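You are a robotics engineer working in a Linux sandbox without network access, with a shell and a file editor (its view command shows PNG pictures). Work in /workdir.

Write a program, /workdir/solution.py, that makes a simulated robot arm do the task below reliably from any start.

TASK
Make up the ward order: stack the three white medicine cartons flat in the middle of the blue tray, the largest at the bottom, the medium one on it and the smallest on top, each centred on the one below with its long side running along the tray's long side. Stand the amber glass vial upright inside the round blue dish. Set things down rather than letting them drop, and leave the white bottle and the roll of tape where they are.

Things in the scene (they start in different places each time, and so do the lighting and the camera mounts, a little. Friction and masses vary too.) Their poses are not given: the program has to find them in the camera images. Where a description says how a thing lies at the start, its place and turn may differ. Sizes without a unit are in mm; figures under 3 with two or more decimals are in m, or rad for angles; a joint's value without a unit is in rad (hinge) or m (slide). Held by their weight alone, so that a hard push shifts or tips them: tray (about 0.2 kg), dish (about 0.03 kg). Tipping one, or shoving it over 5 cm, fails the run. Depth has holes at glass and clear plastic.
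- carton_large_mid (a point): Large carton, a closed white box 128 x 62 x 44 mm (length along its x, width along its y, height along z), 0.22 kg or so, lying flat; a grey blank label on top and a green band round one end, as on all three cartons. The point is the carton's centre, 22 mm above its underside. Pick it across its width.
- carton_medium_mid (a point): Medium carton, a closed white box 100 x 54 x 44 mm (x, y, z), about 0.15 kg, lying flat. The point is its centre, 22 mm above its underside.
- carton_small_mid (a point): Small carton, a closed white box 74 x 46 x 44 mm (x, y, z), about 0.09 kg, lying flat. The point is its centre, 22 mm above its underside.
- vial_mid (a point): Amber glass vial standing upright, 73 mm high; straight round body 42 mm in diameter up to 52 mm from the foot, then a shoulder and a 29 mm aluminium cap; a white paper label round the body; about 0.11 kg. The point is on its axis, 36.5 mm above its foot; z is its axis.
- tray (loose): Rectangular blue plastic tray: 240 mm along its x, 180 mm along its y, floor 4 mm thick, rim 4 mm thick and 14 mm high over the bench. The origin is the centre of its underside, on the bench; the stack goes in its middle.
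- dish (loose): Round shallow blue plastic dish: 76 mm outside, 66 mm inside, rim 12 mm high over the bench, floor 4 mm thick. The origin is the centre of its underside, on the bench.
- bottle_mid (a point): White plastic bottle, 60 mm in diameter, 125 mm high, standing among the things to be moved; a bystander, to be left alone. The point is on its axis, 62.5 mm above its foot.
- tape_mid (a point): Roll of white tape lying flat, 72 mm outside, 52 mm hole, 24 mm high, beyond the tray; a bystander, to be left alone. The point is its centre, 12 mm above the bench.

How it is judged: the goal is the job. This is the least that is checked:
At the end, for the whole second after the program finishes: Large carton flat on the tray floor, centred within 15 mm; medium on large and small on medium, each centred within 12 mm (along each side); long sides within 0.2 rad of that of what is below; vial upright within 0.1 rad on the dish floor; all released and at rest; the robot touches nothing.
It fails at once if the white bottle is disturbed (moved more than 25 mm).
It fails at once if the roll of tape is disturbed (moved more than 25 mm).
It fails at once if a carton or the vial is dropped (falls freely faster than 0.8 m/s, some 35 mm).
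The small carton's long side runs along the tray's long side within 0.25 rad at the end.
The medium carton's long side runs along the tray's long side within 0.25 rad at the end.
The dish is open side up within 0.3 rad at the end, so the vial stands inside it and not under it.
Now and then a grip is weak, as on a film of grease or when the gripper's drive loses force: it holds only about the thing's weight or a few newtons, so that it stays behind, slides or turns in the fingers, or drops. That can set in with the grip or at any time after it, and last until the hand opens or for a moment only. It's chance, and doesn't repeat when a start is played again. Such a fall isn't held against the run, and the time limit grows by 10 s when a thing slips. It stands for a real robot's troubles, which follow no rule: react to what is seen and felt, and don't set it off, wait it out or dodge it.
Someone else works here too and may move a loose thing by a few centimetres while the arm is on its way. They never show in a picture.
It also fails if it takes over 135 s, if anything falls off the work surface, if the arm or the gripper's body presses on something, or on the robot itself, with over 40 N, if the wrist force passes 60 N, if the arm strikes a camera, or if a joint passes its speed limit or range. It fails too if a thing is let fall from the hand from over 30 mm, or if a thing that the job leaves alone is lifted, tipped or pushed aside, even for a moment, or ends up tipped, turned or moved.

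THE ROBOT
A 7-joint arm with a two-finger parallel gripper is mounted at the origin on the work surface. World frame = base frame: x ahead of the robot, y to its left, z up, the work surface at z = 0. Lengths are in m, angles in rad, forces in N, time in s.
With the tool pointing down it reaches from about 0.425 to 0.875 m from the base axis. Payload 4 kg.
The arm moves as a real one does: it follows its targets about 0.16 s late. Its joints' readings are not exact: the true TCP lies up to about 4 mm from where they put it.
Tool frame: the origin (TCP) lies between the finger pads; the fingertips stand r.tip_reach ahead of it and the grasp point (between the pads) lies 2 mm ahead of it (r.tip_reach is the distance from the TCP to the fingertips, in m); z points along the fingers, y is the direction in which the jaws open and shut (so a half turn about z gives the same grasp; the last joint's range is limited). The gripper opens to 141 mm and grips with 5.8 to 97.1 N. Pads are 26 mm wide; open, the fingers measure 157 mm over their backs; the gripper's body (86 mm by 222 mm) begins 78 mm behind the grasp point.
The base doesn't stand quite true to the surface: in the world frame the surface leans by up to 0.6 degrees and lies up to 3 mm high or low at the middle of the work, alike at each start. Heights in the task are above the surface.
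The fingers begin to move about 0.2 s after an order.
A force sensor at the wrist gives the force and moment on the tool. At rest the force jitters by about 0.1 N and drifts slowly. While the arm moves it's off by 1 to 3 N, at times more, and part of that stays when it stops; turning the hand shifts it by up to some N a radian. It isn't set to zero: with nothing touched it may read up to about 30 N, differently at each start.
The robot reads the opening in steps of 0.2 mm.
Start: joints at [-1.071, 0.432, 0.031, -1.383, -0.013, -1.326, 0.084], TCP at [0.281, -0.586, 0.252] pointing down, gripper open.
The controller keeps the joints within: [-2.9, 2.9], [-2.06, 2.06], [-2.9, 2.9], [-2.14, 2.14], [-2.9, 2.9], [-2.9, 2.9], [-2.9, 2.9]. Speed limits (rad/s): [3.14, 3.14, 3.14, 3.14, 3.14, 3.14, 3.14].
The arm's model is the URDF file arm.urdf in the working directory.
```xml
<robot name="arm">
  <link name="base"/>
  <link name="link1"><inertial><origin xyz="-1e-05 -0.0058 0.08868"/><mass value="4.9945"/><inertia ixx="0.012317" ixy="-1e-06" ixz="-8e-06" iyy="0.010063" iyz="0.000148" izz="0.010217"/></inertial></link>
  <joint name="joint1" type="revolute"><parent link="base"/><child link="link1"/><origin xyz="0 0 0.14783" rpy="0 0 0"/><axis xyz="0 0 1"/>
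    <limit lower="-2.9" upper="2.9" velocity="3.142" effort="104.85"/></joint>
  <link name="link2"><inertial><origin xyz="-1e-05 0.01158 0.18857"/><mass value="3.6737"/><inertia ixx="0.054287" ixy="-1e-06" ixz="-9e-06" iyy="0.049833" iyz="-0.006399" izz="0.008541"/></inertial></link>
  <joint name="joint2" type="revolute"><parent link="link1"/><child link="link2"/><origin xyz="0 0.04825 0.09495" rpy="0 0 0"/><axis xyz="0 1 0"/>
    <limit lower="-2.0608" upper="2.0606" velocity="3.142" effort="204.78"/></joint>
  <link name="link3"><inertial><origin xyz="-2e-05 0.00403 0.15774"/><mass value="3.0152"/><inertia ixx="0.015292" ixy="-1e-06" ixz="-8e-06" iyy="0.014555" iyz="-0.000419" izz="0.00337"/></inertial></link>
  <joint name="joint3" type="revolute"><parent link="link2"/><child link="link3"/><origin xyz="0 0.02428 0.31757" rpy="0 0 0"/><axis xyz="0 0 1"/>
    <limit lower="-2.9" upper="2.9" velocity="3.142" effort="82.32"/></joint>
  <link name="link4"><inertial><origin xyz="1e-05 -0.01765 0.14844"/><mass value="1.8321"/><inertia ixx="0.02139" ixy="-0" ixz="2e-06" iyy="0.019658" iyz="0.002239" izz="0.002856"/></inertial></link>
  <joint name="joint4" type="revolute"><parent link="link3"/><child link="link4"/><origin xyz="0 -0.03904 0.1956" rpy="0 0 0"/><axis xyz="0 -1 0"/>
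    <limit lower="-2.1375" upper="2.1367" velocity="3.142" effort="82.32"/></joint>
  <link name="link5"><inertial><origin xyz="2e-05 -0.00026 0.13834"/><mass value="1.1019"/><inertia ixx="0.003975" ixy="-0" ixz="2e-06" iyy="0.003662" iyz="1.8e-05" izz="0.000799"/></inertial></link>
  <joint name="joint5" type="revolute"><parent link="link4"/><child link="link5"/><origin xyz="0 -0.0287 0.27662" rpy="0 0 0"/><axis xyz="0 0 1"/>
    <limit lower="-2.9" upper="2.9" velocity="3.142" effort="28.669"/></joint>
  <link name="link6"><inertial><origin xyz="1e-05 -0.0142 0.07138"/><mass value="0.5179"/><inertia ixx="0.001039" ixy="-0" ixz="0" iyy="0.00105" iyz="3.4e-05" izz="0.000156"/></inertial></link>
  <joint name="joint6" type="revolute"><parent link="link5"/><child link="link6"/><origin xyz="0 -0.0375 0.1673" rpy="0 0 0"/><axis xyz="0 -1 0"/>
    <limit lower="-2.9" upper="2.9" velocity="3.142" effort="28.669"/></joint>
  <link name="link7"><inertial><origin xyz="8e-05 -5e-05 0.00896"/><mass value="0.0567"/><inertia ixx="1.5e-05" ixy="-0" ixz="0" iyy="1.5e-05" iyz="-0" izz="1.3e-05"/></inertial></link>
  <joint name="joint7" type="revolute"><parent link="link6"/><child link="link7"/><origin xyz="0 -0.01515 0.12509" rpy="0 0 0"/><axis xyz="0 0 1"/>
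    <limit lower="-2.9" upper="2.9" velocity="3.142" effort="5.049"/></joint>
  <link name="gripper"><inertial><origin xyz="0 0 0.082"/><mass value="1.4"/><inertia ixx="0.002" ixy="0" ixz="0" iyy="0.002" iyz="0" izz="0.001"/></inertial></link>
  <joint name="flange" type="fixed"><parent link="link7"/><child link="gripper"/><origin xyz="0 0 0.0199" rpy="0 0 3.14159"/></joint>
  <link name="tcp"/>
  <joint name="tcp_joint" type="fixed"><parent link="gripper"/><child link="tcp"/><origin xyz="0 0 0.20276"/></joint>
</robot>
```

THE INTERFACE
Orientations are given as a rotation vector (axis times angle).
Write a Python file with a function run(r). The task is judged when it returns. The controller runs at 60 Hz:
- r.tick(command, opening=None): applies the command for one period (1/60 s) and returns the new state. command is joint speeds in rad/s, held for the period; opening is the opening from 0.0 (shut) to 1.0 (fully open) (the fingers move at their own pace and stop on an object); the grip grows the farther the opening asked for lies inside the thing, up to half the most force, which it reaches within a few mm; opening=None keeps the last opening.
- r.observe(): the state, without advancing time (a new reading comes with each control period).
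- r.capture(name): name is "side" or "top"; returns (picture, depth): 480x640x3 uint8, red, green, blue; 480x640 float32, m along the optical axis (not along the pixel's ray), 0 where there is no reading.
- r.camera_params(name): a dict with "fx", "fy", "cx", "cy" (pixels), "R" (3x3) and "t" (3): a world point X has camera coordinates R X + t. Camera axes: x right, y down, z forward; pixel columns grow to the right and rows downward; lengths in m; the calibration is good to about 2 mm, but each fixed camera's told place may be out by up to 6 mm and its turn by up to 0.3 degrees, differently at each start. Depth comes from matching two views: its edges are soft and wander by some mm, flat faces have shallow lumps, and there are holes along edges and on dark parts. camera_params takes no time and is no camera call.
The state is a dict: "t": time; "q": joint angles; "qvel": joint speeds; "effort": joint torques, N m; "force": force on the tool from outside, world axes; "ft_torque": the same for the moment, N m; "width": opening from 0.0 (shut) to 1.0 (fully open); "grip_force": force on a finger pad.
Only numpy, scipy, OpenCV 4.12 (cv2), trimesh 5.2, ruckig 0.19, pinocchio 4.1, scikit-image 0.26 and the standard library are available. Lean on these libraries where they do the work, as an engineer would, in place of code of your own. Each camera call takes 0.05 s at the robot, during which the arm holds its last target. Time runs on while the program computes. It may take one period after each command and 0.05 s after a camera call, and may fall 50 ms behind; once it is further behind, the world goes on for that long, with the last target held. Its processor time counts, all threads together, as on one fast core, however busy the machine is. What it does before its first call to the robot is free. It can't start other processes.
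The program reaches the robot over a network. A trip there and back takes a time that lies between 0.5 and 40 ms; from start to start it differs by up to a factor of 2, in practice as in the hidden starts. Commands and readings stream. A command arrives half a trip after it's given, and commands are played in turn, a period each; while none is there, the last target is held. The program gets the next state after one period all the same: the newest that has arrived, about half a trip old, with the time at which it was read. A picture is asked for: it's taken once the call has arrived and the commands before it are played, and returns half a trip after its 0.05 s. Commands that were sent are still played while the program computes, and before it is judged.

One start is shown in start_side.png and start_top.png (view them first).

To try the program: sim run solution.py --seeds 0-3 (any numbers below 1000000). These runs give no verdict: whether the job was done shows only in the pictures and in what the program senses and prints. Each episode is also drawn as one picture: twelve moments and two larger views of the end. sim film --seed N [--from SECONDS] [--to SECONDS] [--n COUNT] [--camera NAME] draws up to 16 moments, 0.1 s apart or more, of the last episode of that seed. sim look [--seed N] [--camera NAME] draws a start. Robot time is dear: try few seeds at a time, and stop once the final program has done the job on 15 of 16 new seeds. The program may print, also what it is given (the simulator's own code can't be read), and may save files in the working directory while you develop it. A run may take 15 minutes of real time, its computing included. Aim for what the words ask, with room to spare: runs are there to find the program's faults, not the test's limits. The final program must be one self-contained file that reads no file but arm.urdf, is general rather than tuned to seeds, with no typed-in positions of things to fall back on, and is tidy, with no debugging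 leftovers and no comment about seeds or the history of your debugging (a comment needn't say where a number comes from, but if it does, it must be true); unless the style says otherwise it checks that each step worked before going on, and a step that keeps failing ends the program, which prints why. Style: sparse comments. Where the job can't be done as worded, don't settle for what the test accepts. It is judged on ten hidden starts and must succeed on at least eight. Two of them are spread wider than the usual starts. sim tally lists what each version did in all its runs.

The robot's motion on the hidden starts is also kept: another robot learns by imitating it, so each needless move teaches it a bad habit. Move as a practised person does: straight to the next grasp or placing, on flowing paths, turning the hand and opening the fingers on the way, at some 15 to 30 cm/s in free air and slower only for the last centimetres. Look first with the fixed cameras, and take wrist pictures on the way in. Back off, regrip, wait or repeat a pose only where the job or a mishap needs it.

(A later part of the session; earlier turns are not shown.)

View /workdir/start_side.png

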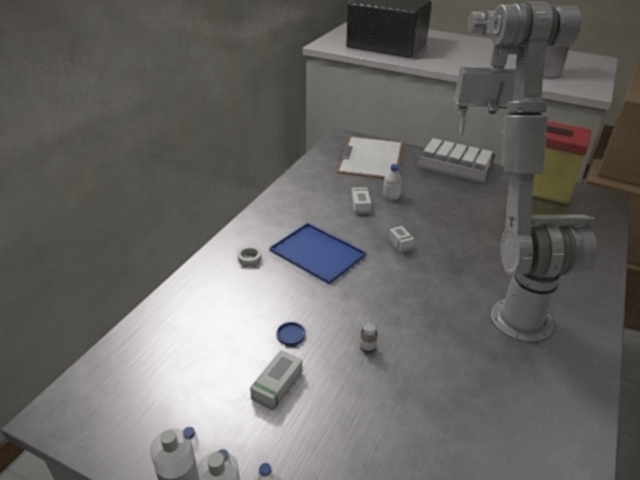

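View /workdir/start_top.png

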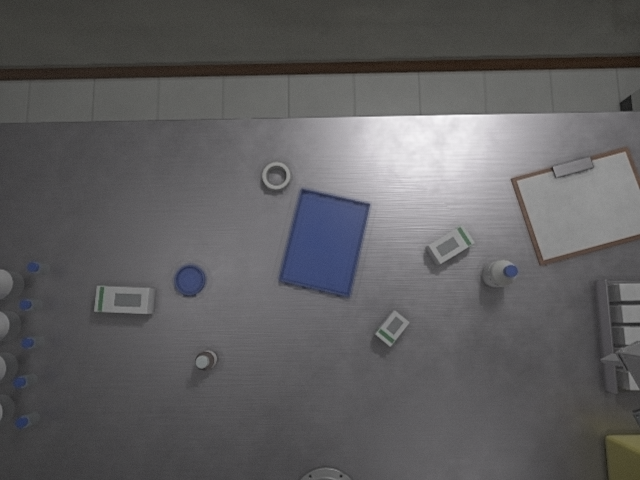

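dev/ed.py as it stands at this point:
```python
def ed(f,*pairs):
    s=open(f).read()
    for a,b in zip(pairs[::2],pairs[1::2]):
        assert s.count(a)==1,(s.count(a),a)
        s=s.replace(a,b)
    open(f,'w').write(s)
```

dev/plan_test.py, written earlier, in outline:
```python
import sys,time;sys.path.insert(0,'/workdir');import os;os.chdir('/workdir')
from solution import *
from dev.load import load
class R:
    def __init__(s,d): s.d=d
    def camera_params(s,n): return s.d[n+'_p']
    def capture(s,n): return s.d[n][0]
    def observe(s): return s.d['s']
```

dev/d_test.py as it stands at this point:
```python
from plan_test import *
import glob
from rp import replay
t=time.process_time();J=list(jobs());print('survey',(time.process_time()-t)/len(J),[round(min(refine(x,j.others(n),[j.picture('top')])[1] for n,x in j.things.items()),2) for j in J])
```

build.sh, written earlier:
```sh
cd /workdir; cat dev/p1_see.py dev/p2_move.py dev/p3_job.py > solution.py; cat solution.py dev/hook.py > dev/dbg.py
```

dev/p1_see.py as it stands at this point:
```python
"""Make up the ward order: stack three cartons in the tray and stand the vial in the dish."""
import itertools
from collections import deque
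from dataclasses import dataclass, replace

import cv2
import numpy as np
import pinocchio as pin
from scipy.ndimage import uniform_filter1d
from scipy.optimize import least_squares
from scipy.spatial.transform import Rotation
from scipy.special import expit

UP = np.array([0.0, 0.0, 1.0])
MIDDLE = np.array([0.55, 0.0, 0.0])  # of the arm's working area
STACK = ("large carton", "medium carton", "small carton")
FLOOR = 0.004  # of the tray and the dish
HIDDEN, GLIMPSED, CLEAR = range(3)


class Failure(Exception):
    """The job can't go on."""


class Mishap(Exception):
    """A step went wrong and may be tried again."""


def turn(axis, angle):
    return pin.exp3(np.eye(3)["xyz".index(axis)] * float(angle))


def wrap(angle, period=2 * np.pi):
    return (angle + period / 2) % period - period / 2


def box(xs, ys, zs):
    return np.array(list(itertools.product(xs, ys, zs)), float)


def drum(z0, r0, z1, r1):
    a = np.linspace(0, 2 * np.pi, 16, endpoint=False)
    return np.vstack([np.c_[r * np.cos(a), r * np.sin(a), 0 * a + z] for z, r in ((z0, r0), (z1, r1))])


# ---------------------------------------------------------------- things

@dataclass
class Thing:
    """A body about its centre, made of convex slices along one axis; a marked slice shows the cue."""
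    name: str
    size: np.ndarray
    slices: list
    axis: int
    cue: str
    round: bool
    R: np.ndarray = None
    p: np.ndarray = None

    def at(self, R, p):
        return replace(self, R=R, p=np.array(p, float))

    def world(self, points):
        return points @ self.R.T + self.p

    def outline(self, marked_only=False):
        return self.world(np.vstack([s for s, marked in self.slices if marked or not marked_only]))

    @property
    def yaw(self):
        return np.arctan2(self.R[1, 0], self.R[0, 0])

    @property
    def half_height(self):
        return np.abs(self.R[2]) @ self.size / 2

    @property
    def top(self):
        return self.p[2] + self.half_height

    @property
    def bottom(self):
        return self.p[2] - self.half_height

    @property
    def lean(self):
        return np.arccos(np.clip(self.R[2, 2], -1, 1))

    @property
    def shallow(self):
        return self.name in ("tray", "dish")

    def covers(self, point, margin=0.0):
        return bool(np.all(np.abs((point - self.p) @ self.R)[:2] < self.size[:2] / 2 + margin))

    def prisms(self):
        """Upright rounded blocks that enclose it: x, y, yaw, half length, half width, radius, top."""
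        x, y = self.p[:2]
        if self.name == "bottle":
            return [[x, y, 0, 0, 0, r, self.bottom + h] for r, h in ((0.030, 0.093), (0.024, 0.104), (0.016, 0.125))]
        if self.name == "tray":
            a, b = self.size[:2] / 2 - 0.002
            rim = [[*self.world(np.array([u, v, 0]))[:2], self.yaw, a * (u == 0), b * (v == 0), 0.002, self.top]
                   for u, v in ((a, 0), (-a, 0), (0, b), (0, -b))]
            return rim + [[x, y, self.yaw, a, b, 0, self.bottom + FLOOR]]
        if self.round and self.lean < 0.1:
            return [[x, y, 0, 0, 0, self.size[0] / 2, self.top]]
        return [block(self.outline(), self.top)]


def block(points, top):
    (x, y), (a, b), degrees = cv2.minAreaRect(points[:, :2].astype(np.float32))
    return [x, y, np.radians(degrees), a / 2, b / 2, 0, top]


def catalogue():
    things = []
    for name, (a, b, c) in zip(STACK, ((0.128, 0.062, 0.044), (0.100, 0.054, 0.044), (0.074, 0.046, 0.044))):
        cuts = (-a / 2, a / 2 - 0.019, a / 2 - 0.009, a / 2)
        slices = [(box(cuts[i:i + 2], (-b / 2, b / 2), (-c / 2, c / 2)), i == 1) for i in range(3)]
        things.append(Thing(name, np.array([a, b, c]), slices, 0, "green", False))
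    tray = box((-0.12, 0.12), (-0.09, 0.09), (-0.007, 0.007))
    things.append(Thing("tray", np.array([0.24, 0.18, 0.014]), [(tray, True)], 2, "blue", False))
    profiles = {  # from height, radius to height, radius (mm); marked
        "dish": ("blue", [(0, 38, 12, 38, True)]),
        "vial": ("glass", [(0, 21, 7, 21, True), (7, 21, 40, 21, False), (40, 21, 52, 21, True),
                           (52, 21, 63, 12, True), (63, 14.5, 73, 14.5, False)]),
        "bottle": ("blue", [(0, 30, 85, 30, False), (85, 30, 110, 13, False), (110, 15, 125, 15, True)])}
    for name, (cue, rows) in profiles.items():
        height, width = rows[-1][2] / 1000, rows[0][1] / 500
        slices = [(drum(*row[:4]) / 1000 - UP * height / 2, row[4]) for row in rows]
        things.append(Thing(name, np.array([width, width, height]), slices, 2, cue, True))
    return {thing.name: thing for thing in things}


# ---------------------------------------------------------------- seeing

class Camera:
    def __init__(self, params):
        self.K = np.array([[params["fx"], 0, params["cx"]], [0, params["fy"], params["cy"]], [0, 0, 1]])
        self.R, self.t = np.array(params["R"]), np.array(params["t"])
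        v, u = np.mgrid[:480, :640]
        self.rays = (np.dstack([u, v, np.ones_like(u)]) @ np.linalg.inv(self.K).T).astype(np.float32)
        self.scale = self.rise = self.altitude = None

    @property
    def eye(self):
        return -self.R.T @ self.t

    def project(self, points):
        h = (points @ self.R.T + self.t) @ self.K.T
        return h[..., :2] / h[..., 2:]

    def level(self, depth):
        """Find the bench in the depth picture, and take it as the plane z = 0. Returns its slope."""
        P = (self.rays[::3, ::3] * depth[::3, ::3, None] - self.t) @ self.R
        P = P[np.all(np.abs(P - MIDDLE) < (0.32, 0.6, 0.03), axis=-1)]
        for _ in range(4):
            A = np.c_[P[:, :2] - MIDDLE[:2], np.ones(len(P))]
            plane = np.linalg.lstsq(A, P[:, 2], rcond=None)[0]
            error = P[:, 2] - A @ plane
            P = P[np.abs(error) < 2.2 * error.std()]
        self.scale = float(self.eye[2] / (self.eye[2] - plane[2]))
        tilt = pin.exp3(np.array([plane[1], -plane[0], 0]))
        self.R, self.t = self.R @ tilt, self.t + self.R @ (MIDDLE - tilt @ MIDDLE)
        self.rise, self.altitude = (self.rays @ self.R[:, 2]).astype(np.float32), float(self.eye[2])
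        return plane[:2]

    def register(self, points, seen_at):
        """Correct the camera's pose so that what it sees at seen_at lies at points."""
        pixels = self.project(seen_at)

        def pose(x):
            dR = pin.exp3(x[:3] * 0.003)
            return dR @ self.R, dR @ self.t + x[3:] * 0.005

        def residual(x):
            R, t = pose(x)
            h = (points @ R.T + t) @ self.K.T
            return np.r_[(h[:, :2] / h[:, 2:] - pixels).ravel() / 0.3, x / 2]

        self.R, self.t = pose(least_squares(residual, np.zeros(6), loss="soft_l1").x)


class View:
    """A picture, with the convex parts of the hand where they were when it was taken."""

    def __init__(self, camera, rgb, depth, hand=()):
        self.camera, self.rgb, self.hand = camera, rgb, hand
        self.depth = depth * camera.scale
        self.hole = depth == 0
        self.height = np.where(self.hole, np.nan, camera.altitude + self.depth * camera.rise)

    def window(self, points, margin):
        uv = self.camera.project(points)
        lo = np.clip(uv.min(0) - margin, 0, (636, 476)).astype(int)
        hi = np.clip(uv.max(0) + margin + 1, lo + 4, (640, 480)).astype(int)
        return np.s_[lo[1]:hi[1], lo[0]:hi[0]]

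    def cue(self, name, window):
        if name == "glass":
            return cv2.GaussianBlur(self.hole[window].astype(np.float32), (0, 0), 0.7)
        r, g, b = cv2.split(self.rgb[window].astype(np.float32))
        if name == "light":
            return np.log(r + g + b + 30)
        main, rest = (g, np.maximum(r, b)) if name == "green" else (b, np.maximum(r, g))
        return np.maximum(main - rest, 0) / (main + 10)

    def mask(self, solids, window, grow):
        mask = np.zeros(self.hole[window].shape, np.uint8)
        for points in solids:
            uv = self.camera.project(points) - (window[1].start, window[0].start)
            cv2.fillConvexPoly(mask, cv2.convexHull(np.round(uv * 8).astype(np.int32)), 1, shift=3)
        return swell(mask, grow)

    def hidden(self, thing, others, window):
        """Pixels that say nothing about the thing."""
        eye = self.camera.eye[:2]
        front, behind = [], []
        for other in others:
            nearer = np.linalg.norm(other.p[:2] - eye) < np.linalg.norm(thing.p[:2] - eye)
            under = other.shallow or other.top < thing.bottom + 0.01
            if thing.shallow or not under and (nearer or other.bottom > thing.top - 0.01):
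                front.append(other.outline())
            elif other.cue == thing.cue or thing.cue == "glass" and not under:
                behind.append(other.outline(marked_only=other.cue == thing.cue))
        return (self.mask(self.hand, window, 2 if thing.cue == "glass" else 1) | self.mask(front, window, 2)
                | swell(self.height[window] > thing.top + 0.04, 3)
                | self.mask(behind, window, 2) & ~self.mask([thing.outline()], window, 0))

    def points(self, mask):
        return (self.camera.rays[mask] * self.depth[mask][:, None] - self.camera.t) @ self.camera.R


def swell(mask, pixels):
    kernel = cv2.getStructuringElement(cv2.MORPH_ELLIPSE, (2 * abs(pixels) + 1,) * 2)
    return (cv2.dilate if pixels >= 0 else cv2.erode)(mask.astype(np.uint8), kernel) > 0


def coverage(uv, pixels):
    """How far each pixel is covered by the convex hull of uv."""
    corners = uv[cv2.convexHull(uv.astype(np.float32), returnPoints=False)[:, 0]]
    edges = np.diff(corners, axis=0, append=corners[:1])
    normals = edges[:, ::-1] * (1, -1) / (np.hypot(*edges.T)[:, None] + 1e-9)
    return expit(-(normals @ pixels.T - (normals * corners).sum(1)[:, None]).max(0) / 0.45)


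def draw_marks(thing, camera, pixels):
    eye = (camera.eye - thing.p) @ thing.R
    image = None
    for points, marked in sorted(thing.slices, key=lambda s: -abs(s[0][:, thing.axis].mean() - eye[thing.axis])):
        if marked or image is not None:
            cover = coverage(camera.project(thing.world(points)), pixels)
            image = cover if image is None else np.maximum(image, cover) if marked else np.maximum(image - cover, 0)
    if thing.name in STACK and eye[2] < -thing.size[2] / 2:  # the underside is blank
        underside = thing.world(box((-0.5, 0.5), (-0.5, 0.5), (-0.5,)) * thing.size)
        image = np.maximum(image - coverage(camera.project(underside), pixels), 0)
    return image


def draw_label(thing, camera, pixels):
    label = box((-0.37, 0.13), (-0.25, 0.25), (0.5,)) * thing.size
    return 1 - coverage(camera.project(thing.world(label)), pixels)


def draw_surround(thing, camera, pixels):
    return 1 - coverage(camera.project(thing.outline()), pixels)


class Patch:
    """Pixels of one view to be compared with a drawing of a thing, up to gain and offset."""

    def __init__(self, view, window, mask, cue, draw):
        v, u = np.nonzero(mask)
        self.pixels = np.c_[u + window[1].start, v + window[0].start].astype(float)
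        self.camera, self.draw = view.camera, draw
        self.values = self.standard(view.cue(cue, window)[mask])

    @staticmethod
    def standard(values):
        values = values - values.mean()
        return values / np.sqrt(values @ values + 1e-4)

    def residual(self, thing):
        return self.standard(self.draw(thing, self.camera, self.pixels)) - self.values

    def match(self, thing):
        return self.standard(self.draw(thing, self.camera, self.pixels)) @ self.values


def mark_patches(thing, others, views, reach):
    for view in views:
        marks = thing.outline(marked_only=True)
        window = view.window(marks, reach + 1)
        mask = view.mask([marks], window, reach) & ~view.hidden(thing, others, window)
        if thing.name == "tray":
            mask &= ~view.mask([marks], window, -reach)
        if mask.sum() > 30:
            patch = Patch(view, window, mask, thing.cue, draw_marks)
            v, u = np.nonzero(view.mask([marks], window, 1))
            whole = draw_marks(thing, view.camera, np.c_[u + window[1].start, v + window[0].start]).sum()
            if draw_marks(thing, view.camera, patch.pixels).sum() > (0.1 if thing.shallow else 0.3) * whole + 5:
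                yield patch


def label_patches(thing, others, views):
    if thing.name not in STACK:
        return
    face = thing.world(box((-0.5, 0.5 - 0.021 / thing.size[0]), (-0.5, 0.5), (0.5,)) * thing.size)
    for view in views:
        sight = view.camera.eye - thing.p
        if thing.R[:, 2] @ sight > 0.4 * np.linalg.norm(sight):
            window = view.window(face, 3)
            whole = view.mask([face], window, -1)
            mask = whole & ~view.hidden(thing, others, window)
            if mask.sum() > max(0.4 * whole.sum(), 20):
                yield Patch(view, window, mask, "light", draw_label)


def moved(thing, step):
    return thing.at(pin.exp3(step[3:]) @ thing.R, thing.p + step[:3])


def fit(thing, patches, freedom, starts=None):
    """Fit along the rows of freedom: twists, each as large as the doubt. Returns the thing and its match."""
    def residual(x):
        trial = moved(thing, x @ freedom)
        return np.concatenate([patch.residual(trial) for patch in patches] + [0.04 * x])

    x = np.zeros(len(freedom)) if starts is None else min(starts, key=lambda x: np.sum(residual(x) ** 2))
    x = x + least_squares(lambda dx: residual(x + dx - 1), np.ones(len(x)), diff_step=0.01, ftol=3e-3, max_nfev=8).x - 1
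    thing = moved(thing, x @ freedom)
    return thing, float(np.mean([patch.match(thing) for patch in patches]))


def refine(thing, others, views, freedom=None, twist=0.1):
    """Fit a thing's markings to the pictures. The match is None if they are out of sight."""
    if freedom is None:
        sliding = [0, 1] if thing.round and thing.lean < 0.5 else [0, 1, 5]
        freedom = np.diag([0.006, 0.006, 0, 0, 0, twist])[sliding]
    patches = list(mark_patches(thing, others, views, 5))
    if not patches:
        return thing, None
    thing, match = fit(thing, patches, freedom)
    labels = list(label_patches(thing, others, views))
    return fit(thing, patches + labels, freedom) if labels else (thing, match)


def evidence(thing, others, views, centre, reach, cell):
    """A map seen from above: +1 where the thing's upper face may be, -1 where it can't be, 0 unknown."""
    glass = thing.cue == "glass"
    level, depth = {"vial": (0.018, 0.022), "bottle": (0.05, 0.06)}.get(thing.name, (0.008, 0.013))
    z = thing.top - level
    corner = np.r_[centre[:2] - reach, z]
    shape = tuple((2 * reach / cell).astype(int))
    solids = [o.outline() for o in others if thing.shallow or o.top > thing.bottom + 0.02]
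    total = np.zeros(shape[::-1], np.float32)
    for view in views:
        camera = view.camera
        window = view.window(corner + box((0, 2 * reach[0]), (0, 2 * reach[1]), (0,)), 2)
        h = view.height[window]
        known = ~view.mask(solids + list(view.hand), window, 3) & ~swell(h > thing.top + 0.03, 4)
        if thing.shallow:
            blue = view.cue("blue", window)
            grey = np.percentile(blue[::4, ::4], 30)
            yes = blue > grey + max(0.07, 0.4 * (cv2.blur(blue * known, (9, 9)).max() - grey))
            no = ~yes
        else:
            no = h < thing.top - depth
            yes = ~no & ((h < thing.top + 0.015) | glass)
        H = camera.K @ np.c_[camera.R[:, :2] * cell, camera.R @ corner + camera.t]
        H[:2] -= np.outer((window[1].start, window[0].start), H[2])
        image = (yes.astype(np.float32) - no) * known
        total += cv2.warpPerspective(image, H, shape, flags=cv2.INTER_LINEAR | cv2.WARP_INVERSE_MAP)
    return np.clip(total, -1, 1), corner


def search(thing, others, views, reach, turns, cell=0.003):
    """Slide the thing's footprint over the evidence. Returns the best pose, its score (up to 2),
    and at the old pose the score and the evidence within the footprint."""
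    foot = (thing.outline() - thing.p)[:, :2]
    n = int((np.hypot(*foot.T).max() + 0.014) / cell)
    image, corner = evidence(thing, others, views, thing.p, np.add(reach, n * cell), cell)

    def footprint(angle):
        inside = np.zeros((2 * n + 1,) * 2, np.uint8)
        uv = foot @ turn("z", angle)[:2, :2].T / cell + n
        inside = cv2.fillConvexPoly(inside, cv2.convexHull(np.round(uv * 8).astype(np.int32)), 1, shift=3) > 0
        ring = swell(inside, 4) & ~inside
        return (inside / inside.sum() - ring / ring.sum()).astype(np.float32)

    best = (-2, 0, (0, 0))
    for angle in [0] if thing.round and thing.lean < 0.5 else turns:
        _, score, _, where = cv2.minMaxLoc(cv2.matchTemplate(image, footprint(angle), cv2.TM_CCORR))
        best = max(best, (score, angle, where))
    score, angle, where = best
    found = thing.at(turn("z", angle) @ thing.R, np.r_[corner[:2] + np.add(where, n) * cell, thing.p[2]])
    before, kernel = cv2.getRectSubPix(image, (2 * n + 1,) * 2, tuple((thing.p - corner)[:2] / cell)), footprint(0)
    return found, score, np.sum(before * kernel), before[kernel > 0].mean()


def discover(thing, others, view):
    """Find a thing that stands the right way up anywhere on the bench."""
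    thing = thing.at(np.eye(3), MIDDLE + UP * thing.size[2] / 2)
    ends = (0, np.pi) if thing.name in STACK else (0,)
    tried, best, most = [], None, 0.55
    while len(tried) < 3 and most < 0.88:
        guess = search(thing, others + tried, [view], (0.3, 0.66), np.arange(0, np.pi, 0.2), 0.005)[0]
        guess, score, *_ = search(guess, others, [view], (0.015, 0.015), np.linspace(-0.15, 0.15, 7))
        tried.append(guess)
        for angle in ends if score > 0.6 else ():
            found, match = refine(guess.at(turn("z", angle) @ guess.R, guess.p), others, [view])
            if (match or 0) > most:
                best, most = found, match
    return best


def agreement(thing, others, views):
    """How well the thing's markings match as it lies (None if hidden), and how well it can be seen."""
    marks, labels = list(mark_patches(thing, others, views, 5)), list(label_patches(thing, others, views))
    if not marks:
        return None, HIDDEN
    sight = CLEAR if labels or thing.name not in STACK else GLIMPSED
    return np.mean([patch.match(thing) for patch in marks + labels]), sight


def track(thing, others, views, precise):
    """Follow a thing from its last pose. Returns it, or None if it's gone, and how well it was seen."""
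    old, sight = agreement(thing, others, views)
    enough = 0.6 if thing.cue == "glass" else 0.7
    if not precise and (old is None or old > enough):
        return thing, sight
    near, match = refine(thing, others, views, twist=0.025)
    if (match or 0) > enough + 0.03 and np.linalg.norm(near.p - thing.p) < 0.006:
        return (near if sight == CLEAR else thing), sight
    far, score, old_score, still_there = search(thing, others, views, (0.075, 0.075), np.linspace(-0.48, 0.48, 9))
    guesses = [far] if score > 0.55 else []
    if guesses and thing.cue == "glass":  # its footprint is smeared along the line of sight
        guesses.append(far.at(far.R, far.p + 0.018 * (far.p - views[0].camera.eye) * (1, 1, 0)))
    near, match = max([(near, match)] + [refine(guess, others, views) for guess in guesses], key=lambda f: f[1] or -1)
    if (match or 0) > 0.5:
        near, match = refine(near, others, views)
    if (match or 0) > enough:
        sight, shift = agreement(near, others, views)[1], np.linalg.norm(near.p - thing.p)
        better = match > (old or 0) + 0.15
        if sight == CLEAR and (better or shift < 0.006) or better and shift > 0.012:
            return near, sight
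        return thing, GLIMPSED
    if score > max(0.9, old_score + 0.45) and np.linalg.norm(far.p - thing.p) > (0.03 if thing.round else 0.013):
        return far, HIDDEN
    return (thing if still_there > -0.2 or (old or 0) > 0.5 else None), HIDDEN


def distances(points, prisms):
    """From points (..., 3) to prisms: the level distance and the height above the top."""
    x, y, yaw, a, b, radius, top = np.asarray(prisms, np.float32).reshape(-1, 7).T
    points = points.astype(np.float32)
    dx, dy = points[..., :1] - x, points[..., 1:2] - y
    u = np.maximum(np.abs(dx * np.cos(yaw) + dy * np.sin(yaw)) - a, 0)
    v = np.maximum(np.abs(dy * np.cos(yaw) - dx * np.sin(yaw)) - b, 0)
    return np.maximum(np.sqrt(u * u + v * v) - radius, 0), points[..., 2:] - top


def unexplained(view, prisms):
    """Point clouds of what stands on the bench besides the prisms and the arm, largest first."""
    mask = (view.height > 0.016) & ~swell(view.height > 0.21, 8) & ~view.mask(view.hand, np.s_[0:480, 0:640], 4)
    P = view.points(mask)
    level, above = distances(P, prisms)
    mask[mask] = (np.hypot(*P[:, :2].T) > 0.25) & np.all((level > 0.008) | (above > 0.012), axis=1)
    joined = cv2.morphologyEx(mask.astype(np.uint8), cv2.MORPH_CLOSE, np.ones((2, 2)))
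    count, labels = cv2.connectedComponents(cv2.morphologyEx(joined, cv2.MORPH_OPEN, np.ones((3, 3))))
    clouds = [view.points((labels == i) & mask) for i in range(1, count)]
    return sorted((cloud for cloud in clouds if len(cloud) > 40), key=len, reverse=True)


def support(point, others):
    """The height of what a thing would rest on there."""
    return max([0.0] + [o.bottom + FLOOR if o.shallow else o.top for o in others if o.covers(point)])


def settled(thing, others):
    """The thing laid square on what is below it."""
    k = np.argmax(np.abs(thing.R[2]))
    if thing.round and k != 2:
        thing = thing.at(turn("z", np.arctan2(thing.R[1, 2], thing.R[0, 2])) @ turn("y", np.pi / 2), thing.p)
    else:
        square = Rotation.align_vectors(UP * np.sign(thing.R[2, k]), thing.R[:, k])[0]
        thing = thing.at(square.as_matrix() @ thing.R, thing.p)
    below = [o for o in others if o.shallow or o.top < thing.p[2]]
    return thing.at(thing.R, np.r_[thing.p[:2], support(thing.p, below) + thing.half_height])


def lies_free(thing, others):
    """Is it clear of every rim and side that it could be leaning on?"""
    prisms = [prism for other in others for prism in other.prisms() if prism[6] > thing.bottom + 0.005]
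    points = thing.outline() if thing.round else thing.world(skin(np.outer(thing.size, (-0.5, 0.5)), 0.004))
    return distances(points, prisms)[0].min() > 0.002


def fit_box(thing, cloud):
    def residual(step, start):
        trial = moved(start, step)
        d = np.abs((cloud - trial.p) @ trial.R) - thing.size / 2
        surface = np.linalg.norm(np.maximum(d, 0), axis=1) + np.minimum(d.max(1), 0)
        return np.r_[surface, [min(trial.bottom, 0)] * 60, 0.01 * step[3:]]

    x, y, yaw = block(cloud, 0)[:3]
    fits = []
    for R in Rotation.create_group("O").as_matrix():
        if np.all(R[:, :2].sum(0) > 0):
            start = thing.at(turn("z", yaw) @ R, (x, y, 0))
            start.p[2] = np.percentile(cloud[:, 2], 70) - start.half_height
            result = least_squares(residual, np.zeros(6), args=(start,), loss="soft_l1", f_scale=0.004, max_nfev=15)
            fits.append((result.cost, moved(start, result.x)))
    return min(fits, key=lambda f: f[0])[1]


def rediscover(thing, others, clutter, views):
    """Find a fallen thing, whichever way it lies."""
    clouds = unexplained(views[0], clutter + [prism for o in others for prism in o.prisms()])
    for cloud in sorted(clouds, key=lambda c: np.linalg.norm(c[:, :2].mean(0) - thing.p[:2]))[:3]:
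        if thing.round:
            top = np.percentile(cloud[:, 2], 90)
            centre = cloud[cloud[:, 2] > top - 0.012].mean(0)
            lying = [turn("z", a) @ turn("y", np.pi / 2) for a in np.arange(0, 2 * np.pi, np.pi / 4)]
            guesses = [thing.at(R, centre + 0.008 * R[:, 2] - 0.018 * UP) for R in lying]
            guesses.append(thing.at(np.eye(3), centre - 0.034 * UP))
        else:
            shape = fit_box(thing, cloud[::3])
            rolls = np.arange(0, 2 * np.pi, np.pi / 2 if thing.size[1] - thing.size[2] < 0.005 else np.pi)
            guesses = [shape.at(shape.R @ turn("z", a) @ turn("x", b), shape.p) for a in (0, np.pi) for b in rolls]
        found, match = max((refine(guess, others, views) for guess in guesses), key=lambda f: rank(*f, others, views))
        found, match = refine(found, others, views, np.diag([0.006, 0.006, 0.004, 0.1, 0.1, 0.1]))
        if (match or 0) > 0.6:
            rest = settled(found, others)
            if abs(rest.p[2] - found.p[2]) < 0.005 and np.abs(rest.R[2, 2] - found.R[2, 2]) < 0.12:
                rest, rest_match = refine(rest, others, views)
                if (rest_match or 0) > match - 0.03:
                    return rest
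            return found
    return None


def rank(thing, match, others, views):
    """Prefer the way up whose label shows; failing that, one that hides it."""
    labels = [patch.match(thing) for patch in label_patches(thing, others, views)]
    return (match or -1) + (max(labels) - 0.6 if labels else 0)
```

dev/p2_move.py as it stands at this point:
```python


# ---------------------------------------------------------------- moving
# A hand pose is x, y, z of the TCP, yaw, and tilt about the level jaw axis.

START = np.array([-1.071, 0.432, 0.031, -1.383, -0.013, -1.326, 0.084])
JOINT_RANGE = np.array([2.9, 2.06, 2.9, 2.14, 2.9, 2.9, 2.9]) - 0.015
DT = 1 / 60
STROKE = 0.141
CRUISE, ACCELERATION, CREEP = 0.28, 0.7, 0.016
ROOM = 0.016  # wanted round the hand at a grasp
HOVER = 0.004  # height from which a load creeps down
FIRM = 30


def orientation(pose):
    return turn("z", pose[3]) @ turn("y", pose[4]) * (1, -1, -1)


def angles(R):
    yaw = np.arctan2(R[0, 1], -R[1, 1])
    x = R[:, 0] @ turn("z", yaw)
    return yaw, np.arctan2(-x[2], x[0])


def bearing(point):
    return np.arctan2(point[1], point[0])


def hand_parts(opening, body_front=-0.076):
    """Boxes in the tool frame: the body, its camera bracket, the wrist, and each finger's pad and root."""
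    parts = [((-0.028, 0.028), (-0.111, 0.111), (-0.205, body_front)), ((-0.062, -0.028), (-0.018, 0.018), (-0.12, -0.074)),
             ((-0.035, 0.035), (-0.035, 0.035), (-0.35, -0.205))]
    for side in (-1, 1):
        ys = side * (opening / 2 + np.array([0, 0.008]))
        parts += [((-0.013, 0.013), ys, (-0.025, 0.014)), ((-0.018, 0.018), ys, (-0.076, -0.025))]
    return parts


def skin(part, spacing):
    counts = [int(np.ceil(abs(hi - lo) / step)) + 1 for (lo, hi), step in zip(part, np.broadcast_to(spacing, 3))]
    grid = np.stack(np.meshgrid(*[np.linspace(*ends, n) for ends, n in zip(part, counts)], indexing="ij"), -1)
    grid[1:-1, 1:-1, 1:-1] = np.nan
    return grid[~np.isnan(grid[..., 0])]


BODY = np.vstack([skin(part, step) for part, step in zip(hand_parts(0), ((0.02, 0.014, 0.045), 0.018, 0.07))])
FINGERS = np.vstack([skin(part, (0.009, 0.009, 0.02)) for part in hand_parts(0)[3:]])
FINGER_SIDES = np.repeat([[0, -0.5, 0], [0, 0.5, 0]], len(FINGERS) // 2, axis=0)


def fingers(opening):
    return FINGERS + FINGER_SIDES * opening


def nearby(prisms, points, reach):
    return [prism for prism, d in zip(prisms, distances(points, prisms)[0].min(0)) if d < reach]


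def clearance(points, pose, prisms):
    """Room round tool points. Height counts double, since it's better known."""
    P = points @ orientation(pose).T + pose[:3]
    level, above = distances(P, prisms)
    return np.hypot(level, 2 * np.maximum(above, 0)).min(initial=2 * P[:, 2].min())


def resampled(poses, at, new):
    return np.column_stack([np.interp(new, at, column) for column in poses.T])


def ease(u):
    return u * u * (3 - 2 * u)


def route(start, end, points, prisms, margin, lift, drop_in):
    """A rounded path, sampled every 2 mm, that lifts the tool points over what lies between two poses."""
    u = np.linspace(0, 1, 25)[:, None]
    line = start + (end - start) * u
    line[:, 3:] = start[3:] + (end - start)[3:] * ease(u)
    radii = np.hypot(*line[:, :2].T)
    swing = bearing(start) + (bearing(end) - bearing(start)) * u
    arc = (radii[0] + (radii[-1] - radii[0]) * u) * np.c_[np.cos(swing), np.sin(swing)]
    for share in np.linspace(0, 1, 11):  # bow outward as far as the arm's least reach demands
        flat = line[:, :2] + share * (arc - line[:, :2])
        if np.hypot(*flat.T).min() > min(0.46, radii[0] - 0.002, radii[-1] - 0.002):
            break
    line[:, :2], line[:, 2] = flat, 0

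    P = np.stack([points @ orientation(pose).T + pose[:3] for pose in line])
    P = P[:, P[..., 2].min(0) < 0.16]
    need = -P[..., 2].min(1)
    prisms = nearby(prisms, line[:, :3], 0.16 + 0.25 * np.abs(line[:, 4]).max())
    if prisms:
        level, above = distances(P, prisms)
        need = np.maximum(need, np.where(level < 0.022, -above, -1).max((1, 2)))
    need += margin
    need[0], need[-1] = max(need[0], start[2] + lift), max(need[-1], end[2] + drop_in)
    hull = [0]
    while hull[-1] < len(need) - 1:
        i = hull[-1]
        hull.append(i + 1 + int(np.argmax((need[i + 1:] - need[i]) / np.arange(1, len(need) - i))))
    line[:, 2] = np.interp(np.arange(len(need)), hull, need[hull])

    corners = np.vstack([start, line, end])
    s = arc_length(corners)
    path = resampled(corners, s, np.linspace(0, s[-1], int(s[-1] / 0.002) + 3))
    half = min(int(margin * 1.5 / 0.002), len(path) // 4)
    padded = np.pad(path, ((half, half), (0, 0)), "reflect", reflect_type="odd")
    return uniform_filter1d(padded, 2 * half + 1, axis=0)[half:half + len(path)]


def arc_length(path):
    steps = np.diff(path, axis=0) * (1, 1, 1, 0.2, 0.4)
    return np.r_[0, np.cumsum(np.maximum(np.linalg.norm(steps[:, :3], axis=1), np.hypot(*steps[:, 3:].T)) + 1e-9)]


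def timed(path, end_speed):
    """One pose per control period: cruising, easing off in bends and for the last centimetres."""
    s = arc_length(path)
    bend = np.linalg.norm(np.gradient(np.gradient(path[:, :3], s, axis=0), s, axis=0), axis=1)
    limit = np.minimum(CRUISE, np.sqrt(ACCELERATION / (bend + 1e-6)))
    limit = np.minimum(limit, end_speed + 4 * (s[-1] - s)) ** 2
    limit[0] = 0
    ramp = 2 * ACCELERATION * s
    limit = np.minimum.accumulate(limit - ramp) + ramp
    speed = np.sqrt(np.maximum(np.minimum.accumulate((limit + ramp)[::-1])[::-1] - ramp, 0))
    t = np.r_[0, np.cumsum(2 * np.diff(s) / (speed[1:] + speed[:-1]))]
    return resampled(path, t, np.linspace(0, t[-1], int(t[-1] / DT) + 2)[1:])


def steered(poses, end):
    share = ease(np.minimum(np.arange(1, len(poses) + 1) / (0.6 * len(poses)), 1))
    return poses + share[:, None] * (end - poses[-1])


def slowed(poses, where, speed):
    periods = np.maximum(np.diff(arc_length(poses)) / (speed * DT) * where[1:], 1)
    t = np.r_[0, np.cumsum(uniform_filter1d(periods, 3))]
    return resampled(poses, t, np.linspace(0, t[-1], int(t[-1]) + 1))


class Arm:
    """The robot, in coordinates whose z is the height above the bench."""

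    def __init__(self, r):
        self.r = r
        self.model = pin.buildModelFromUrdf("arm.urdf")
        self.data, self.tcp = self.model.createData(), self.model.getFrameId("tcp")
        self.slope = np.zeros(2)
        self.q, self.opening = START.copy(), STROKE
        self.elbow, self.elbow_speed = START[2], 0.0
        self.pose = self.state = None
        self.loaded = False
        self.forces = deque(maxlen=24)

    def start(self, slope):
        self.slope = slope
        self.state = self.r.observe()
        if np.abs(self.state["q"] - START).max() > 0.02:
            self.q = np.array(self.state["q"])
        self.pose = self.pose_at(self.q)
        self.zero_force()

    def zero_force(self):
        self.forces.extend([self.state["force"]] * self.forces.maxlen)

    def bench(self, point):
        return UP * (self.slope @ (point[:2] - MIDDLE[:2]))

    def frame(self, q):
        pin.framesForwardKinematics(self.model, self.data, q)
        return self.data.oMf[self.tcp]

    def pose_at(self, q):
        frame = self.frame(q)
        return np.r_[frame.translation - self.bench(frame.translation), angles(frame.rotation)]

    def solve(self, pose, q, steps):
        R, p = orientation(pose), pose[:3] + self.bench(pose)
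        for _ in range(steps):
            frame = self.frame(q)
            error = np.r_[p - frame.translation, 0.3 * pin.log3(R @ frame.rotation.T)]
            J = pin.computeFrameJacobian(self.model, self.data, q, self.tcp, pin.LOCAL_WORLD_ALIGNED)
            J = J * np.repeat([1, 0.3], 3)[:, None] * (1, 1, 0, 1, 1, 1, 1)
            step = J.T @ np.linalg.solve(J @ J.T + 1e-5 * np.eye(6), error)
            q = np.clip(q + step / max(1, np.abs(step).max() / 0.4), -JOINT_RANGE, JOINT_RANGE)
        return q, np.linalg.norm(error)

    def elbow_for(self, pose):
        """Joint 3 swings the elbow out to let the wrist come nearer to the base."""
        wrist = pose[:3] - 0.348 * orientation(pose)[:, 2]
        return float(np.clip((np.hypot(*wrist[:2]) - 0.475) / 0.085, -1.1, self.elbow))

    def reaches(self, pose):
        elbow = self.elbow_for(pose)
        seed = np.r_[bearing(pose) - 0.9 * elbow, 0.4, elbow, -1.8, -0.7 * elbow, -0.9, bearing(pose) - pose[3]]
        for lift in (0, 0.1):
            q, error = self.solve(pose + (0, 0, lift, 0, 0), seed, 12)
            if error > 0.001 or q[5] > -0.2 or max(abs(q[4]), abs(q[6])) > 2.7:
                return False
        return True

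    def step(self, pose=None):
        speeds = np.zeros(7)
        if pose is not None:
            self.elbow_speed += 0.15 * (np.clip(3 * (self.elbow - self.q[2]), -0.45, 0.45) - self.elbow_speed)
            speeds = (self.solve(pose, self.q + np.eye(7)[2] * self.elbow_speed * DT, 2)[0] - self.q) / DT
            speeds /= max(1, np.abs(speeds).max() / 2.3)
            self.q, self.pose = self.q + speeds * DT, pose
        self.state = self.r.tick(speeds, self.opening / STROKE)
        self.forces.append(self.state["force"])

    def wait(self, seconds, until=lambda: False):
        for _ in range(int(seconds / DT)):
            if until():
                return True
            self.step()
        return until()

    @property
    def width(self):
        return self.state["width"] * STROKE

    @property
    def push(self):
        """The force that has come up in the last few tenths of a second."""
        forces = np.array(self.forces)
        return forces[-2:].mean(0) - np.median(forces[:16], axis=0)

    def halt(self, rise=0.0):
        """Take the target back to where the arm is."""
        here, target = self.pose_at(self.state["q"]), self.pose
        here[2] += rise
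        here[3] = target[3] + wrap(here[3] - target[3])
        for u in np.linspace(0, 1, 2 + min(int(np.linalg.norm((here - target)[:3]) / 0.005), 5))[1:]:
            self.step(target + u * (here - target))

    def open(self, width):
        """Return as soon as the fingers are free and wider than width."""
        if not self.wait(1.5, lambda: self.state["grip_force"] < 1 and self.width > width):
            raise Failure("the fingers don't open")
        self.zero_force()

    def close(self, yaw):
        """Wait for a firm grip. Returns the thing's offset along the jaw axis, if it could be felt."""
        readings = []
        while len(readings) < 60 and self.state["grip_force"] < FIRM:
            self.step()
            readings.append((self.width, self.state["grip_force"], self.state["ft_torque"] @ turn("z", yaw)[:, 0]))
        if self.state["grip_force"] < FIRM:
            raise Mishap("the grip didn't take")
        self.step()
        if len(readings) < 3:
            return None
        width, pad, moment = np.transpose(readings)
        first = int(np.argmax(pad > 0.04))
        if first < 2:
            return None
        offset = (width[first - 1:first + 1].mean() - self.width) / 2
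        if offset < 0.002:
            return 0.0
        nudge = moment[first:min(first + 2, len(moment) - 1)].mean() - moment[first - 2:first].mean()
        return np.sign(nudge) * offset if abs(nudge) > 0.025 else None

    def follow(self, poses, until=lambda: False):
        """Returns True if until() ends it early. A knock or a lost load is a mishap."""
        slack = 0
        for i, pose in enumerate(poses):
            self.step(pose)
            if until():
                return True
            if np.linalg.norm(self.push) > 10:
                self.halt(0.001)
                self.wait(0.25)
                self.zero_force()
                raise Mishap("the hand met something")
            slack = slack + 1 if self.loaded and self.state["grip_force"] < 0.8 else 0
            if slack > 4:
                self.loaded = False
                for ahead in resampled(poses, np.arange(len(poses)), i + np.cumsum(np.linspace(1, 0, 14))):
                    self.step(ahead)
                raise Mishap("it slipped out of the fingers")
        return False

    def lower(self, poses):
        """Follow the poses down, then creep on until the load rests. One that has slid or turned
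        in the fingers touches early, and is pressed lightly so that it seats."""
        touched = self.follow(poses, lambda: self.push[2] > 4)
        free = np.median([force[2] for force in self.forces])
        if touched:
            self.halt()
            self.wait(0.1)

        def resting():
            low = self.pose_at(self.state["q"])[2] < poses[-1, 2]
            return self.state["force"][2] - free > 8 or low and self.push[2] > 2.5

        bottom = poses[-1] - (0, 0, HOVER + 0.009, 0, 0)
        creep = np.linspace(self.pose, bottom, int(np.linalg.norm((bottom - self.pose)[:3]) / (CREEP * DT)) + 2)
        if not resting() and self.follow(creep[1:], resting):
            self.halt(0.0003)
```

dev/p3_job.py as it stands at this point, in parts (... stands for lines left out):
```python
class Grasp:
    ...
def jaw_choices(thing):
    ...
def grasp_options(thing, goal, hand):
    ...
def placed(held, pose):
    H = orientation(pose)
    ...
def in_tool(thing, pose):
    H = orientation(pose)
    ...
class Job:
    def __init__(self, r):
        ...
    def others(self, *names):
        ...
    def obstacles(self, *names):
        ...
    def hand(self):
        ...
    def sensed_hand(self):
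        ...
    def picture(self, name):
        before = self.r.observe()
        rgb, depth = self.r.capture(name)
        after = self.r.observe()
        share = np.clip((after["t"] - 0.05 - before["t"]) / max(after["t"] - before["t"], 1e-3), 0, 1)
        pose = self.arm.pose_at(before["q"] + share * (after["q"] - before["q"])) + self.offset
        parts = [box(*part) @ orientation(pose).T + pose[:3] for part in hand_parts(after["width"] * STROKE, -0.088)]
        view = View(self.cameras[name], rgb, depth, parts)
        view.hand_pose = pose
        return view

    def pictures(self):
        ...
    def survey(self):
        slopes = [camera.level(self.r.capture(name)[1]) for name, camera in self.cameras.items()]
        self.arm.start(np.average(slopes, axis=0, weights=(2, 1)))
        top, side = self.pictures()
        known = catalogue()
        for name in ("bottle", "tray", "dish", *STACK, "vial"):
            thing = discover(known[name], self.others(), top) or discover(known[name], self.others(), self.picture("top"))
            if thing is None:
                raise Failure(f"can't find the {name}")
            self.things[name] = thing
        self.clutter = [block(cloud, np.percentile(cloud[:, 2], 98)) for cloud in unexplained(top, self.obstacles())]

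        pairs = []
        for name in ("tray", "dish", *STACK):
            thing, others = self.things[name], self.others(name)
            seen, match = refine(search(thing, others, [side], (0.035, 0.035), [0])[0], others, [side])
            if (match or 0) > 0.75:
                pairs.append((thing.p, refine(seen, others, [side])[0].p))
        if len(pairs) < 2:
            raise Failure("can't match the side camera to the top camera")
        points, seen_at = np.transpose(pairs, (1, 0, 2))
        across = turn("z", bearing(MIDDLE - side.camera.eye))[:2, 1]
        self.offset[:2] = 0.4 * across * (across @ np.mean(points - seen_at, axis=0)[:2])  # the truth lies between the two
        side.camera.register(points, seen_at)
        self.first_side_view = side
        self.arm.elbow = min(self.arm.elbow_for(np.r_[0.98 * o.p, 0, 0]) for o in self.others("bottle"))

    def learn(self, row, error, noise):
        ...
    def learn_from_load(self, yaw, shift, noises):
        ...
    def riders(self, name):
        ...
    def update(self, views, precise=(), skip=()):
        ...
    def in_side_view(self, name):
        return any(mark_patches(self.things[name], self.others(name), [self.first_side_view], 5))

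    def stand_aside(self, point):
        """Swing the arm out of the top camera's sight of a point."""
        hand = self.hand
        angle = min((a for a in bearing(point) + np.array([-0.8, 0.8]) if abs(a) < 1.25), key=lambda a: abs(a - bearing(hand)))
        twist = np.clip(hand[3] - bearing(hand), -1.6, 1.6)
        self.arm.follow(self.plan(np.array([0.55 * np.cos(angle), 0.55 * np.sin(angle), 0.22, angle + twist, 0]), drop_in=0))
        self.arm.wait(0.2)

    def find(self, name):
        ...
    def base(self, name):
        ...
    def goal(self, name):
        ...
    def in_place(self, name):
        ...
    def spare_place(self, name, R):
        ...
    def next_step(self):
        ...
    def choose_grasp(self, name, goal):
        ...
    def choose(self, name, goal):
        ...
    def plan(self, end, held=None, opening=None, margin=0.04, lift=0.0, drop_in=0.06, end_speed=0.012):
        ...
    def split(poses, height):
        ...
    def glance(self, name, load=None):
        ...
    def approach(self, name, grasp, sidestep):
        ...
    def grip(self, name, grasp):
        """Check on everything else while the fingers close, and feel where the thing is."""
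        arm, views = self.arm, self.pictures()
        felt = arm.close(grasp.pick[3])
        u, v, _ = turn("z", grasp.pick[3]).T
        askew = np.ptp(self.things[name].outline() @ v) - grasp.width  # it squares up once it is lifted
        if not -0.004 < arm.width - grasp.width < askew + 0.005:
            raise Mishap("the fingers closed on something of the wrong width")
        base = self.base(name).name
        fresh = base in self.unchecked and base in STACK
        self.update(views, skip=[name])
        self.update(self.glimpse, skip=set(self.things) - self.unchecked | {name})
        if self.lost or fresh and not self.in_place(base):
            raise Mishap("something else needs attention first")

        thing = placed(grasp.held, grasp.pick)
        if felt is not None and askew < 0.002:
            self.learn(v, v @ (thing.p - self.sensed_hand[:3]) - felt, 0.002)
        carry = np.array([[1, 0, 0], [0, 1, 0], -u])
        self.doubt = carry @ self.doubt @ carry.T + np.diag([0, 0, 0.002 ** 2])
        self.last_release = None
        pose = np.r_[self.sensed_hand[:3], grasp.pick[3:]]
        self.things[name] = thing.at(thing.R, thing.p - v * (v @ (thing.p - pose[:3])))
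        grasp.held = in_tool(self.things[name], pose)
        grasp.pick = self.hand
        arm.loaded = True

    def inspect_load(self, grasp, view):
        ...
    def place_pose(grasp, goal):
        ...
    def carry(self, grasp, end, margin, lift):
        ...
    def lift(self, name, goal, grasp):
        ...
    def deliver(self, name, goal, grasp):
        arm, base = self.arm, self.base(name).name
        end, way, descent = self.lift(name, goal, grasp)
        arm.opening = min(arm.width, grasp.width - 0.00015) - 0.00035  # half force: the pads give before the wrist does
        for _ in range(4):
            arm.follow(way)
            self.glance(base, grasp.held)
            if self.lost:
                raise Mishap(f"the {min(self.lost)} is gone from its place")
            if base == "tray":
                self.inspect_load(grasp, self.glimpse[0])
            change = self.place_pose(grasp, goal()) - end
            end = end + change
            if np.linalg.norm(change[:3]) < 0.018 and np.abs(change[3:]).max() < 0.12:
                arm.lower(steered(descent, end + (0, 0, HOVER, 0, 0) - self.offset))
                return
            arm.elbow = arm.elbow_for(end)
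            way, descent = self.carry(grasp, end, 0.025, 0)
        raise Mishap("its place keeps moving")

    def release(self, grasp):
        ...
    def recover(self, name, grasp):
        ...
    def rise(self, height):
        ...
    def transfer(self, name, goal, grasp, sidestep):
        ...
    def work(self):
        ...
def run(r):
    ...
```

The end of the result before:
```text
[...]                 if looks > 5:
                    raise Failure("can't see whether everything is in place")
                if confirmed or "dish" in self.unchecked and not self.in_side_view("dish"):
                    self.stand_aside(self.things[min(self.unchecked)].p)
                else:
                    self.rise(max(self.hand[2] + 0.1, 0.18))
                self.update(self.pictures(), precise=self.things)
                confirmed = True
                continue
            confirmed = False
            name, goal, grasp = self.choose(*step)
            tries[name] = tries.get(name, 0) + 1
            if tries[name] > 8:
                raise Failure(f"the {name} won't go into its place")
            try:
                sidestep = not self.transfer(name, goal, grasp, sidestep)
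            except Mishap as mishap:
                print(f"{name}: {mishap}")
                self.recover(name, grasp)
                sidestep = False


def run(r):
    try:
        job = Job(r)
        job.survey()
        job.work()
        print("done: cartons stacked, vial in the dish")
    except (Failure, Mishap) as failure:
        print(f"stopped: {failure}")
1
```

```bash
cd /workdir/dev; python3 - <<'E'
from ed import ed
ed('p1_see.py','\nUP = np.array','\ncv2.setNumThreads(1)\n\nUP = np.array')
ed('p2_move.py',
'''        """Wait for a firm grip. Returns''','''        """Wait until the fingers grip or come to rest. Returns''',
'''        while len(readings) < 60 and self.state["grip_force"] < FIRM:
''','''        while self.state["grip_force"] < FIRM and not (len(readings) > 20 and readings[-8][0] - self.width < 0.0005):
''',
'''        if self.state["grip_force"] < FIRM:
            raise Mishap("the grip didn't take")
        self.step()
        if len(readings) < 3:
''','''        self.step()
        if len(readings) < 3:
''','FIRM = 30\n','FIRM = 30  # N on a pad\n')
ed('p3_job.py',
'''        angle = min((a for a in bearing(point) + np.array([-0.8, 0.8]) if abs(a) < 1.25), key=lambda a: abs(a - bearing(hand)))
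        twist = np.clip(hand[3] - bearing(hand), -1.6, 1.6)
        self.arm.follow(self.plan(np.array([0.55 * np.cos(angle), 0.55 * np.sin(angle), 0.22, angle + twist, 0]), drop_in=0))
''','''        angle = min(bearing(point) + np.array([-0.8, 0.8]), key=lambda a: (abs(a) > 1.25, abs(a - bearing(hand))))
        yaw = angle + np.clip(hand[3] - bearing(hand), -1.6, 1.6)
        self.arm.follow(self.plan(np.array([0.55 * np.cos(angle), 0.55 * np.sin(angle), 0.22, yaw, 0]), drop_in=0))
''',
'''        self.offset[:2] = 0.4 * across * (across @ np.mean(points - seen_at, axis=0)[:2])  # the truth lies between the two
''','''        # Across the side camera's line of sight, the truth most likely lies between the two cameras.
        self.offset[:2] = 0.4 * across * (across @ np.mean(points - seen_at, axis=0)[:2])
''',
'''            thing = discover(known[name], self.others(), top) or discover(known[name], self.others(), self.picture("top"))
''','''            thing = discover(known[name], self.others(), top)
            thing = thing or discover(known[name], self.others(), self.picture("top"))
''',
'''        arm.opening = min(arm.width, grasp.width - 0.00015) - 0.00035  # half force: the pads give before the wrist does
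''','''        # Ease to half force, so that on an early touch the load slides in the pads and spares the wrist.
        arm.opening = min(arm.width, grasp.width - 0.00015) - 0.00035
''',
'''        view = View(self.cameras[name], rgb, depth, parts)
        view.hand_pose = pose
        return view
''','''        return View(self.cameras[name], rgb, depth, parts, pose)
''',
'        grasp.pick = self.hand\n','        grasp.pick = self.hand\n',
'''        return any(mark_patches(self.things[name], self.others(name), [self.first_side_view], 5))''','''        return agreement(self.things[name], self.others(name), [self.first_side_view])[1] != HIDDEN''')
ed('p1_see.py','def __init__(self, camera, rgb, depth, hand=()):\n        self.camera, self.rgb, self.hand = camera, rgb, hand','def __init__(self, camera, rgb, depth, hand=(), hand_pose=None):\n        self.camera, self.rgb, self.hand, self.hand_pose = camera, rgb, hand, hand_pose')
E
sh build.sh; cat > d_test.py <<'E'
from plan_test import *
import cProfile,pstats
D=load();t=time.process_time();p=cProfile.Profile();p.enable()
for d in D[:8]: Job(R(d)).survey()
p.disable();print((time.process_time()-t)/8);pstats.Stats(p).sort_stats('tottime').print_stats(10)
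E
OMP_NUM_THREADS=1 python3 d_test.py | cut -c1-140; uptime
```

```text
1.6053640383749999
         1253400 function calls (1252119 primitive calls) in 16.927 seconds

   Ordered by: internal time
   List reduced from 368 to 10 due to restriction <10>

   ncalls  tottime  percall  cumtime  percall filename:lineno(function)
       16    7.263    0.454    8.401    0.525 /workdir/solution.py:141(__init__)
      824    1.359    0.002    1.359    0.002 {matchTemplate}
    10722    1.105    0.000    1.836    0.000 /workdir/solution.py:242(coverage)
    57064    0.363    0.000    0.363    0.000 {method 'reduce' of 'numpy.ufunc' objects}
    16362    0.310    0.000    0.310    0.000 {convexHull}
    15802    0.265    0.000    0.265    0.000 /workdir/solution.py:152(project)
     2896    0.244    0.000    0.244    0.000 {dilate}


 08:08:01 up  1:52,  0 users,  load average: 1.03, 2.65, 2.75
```

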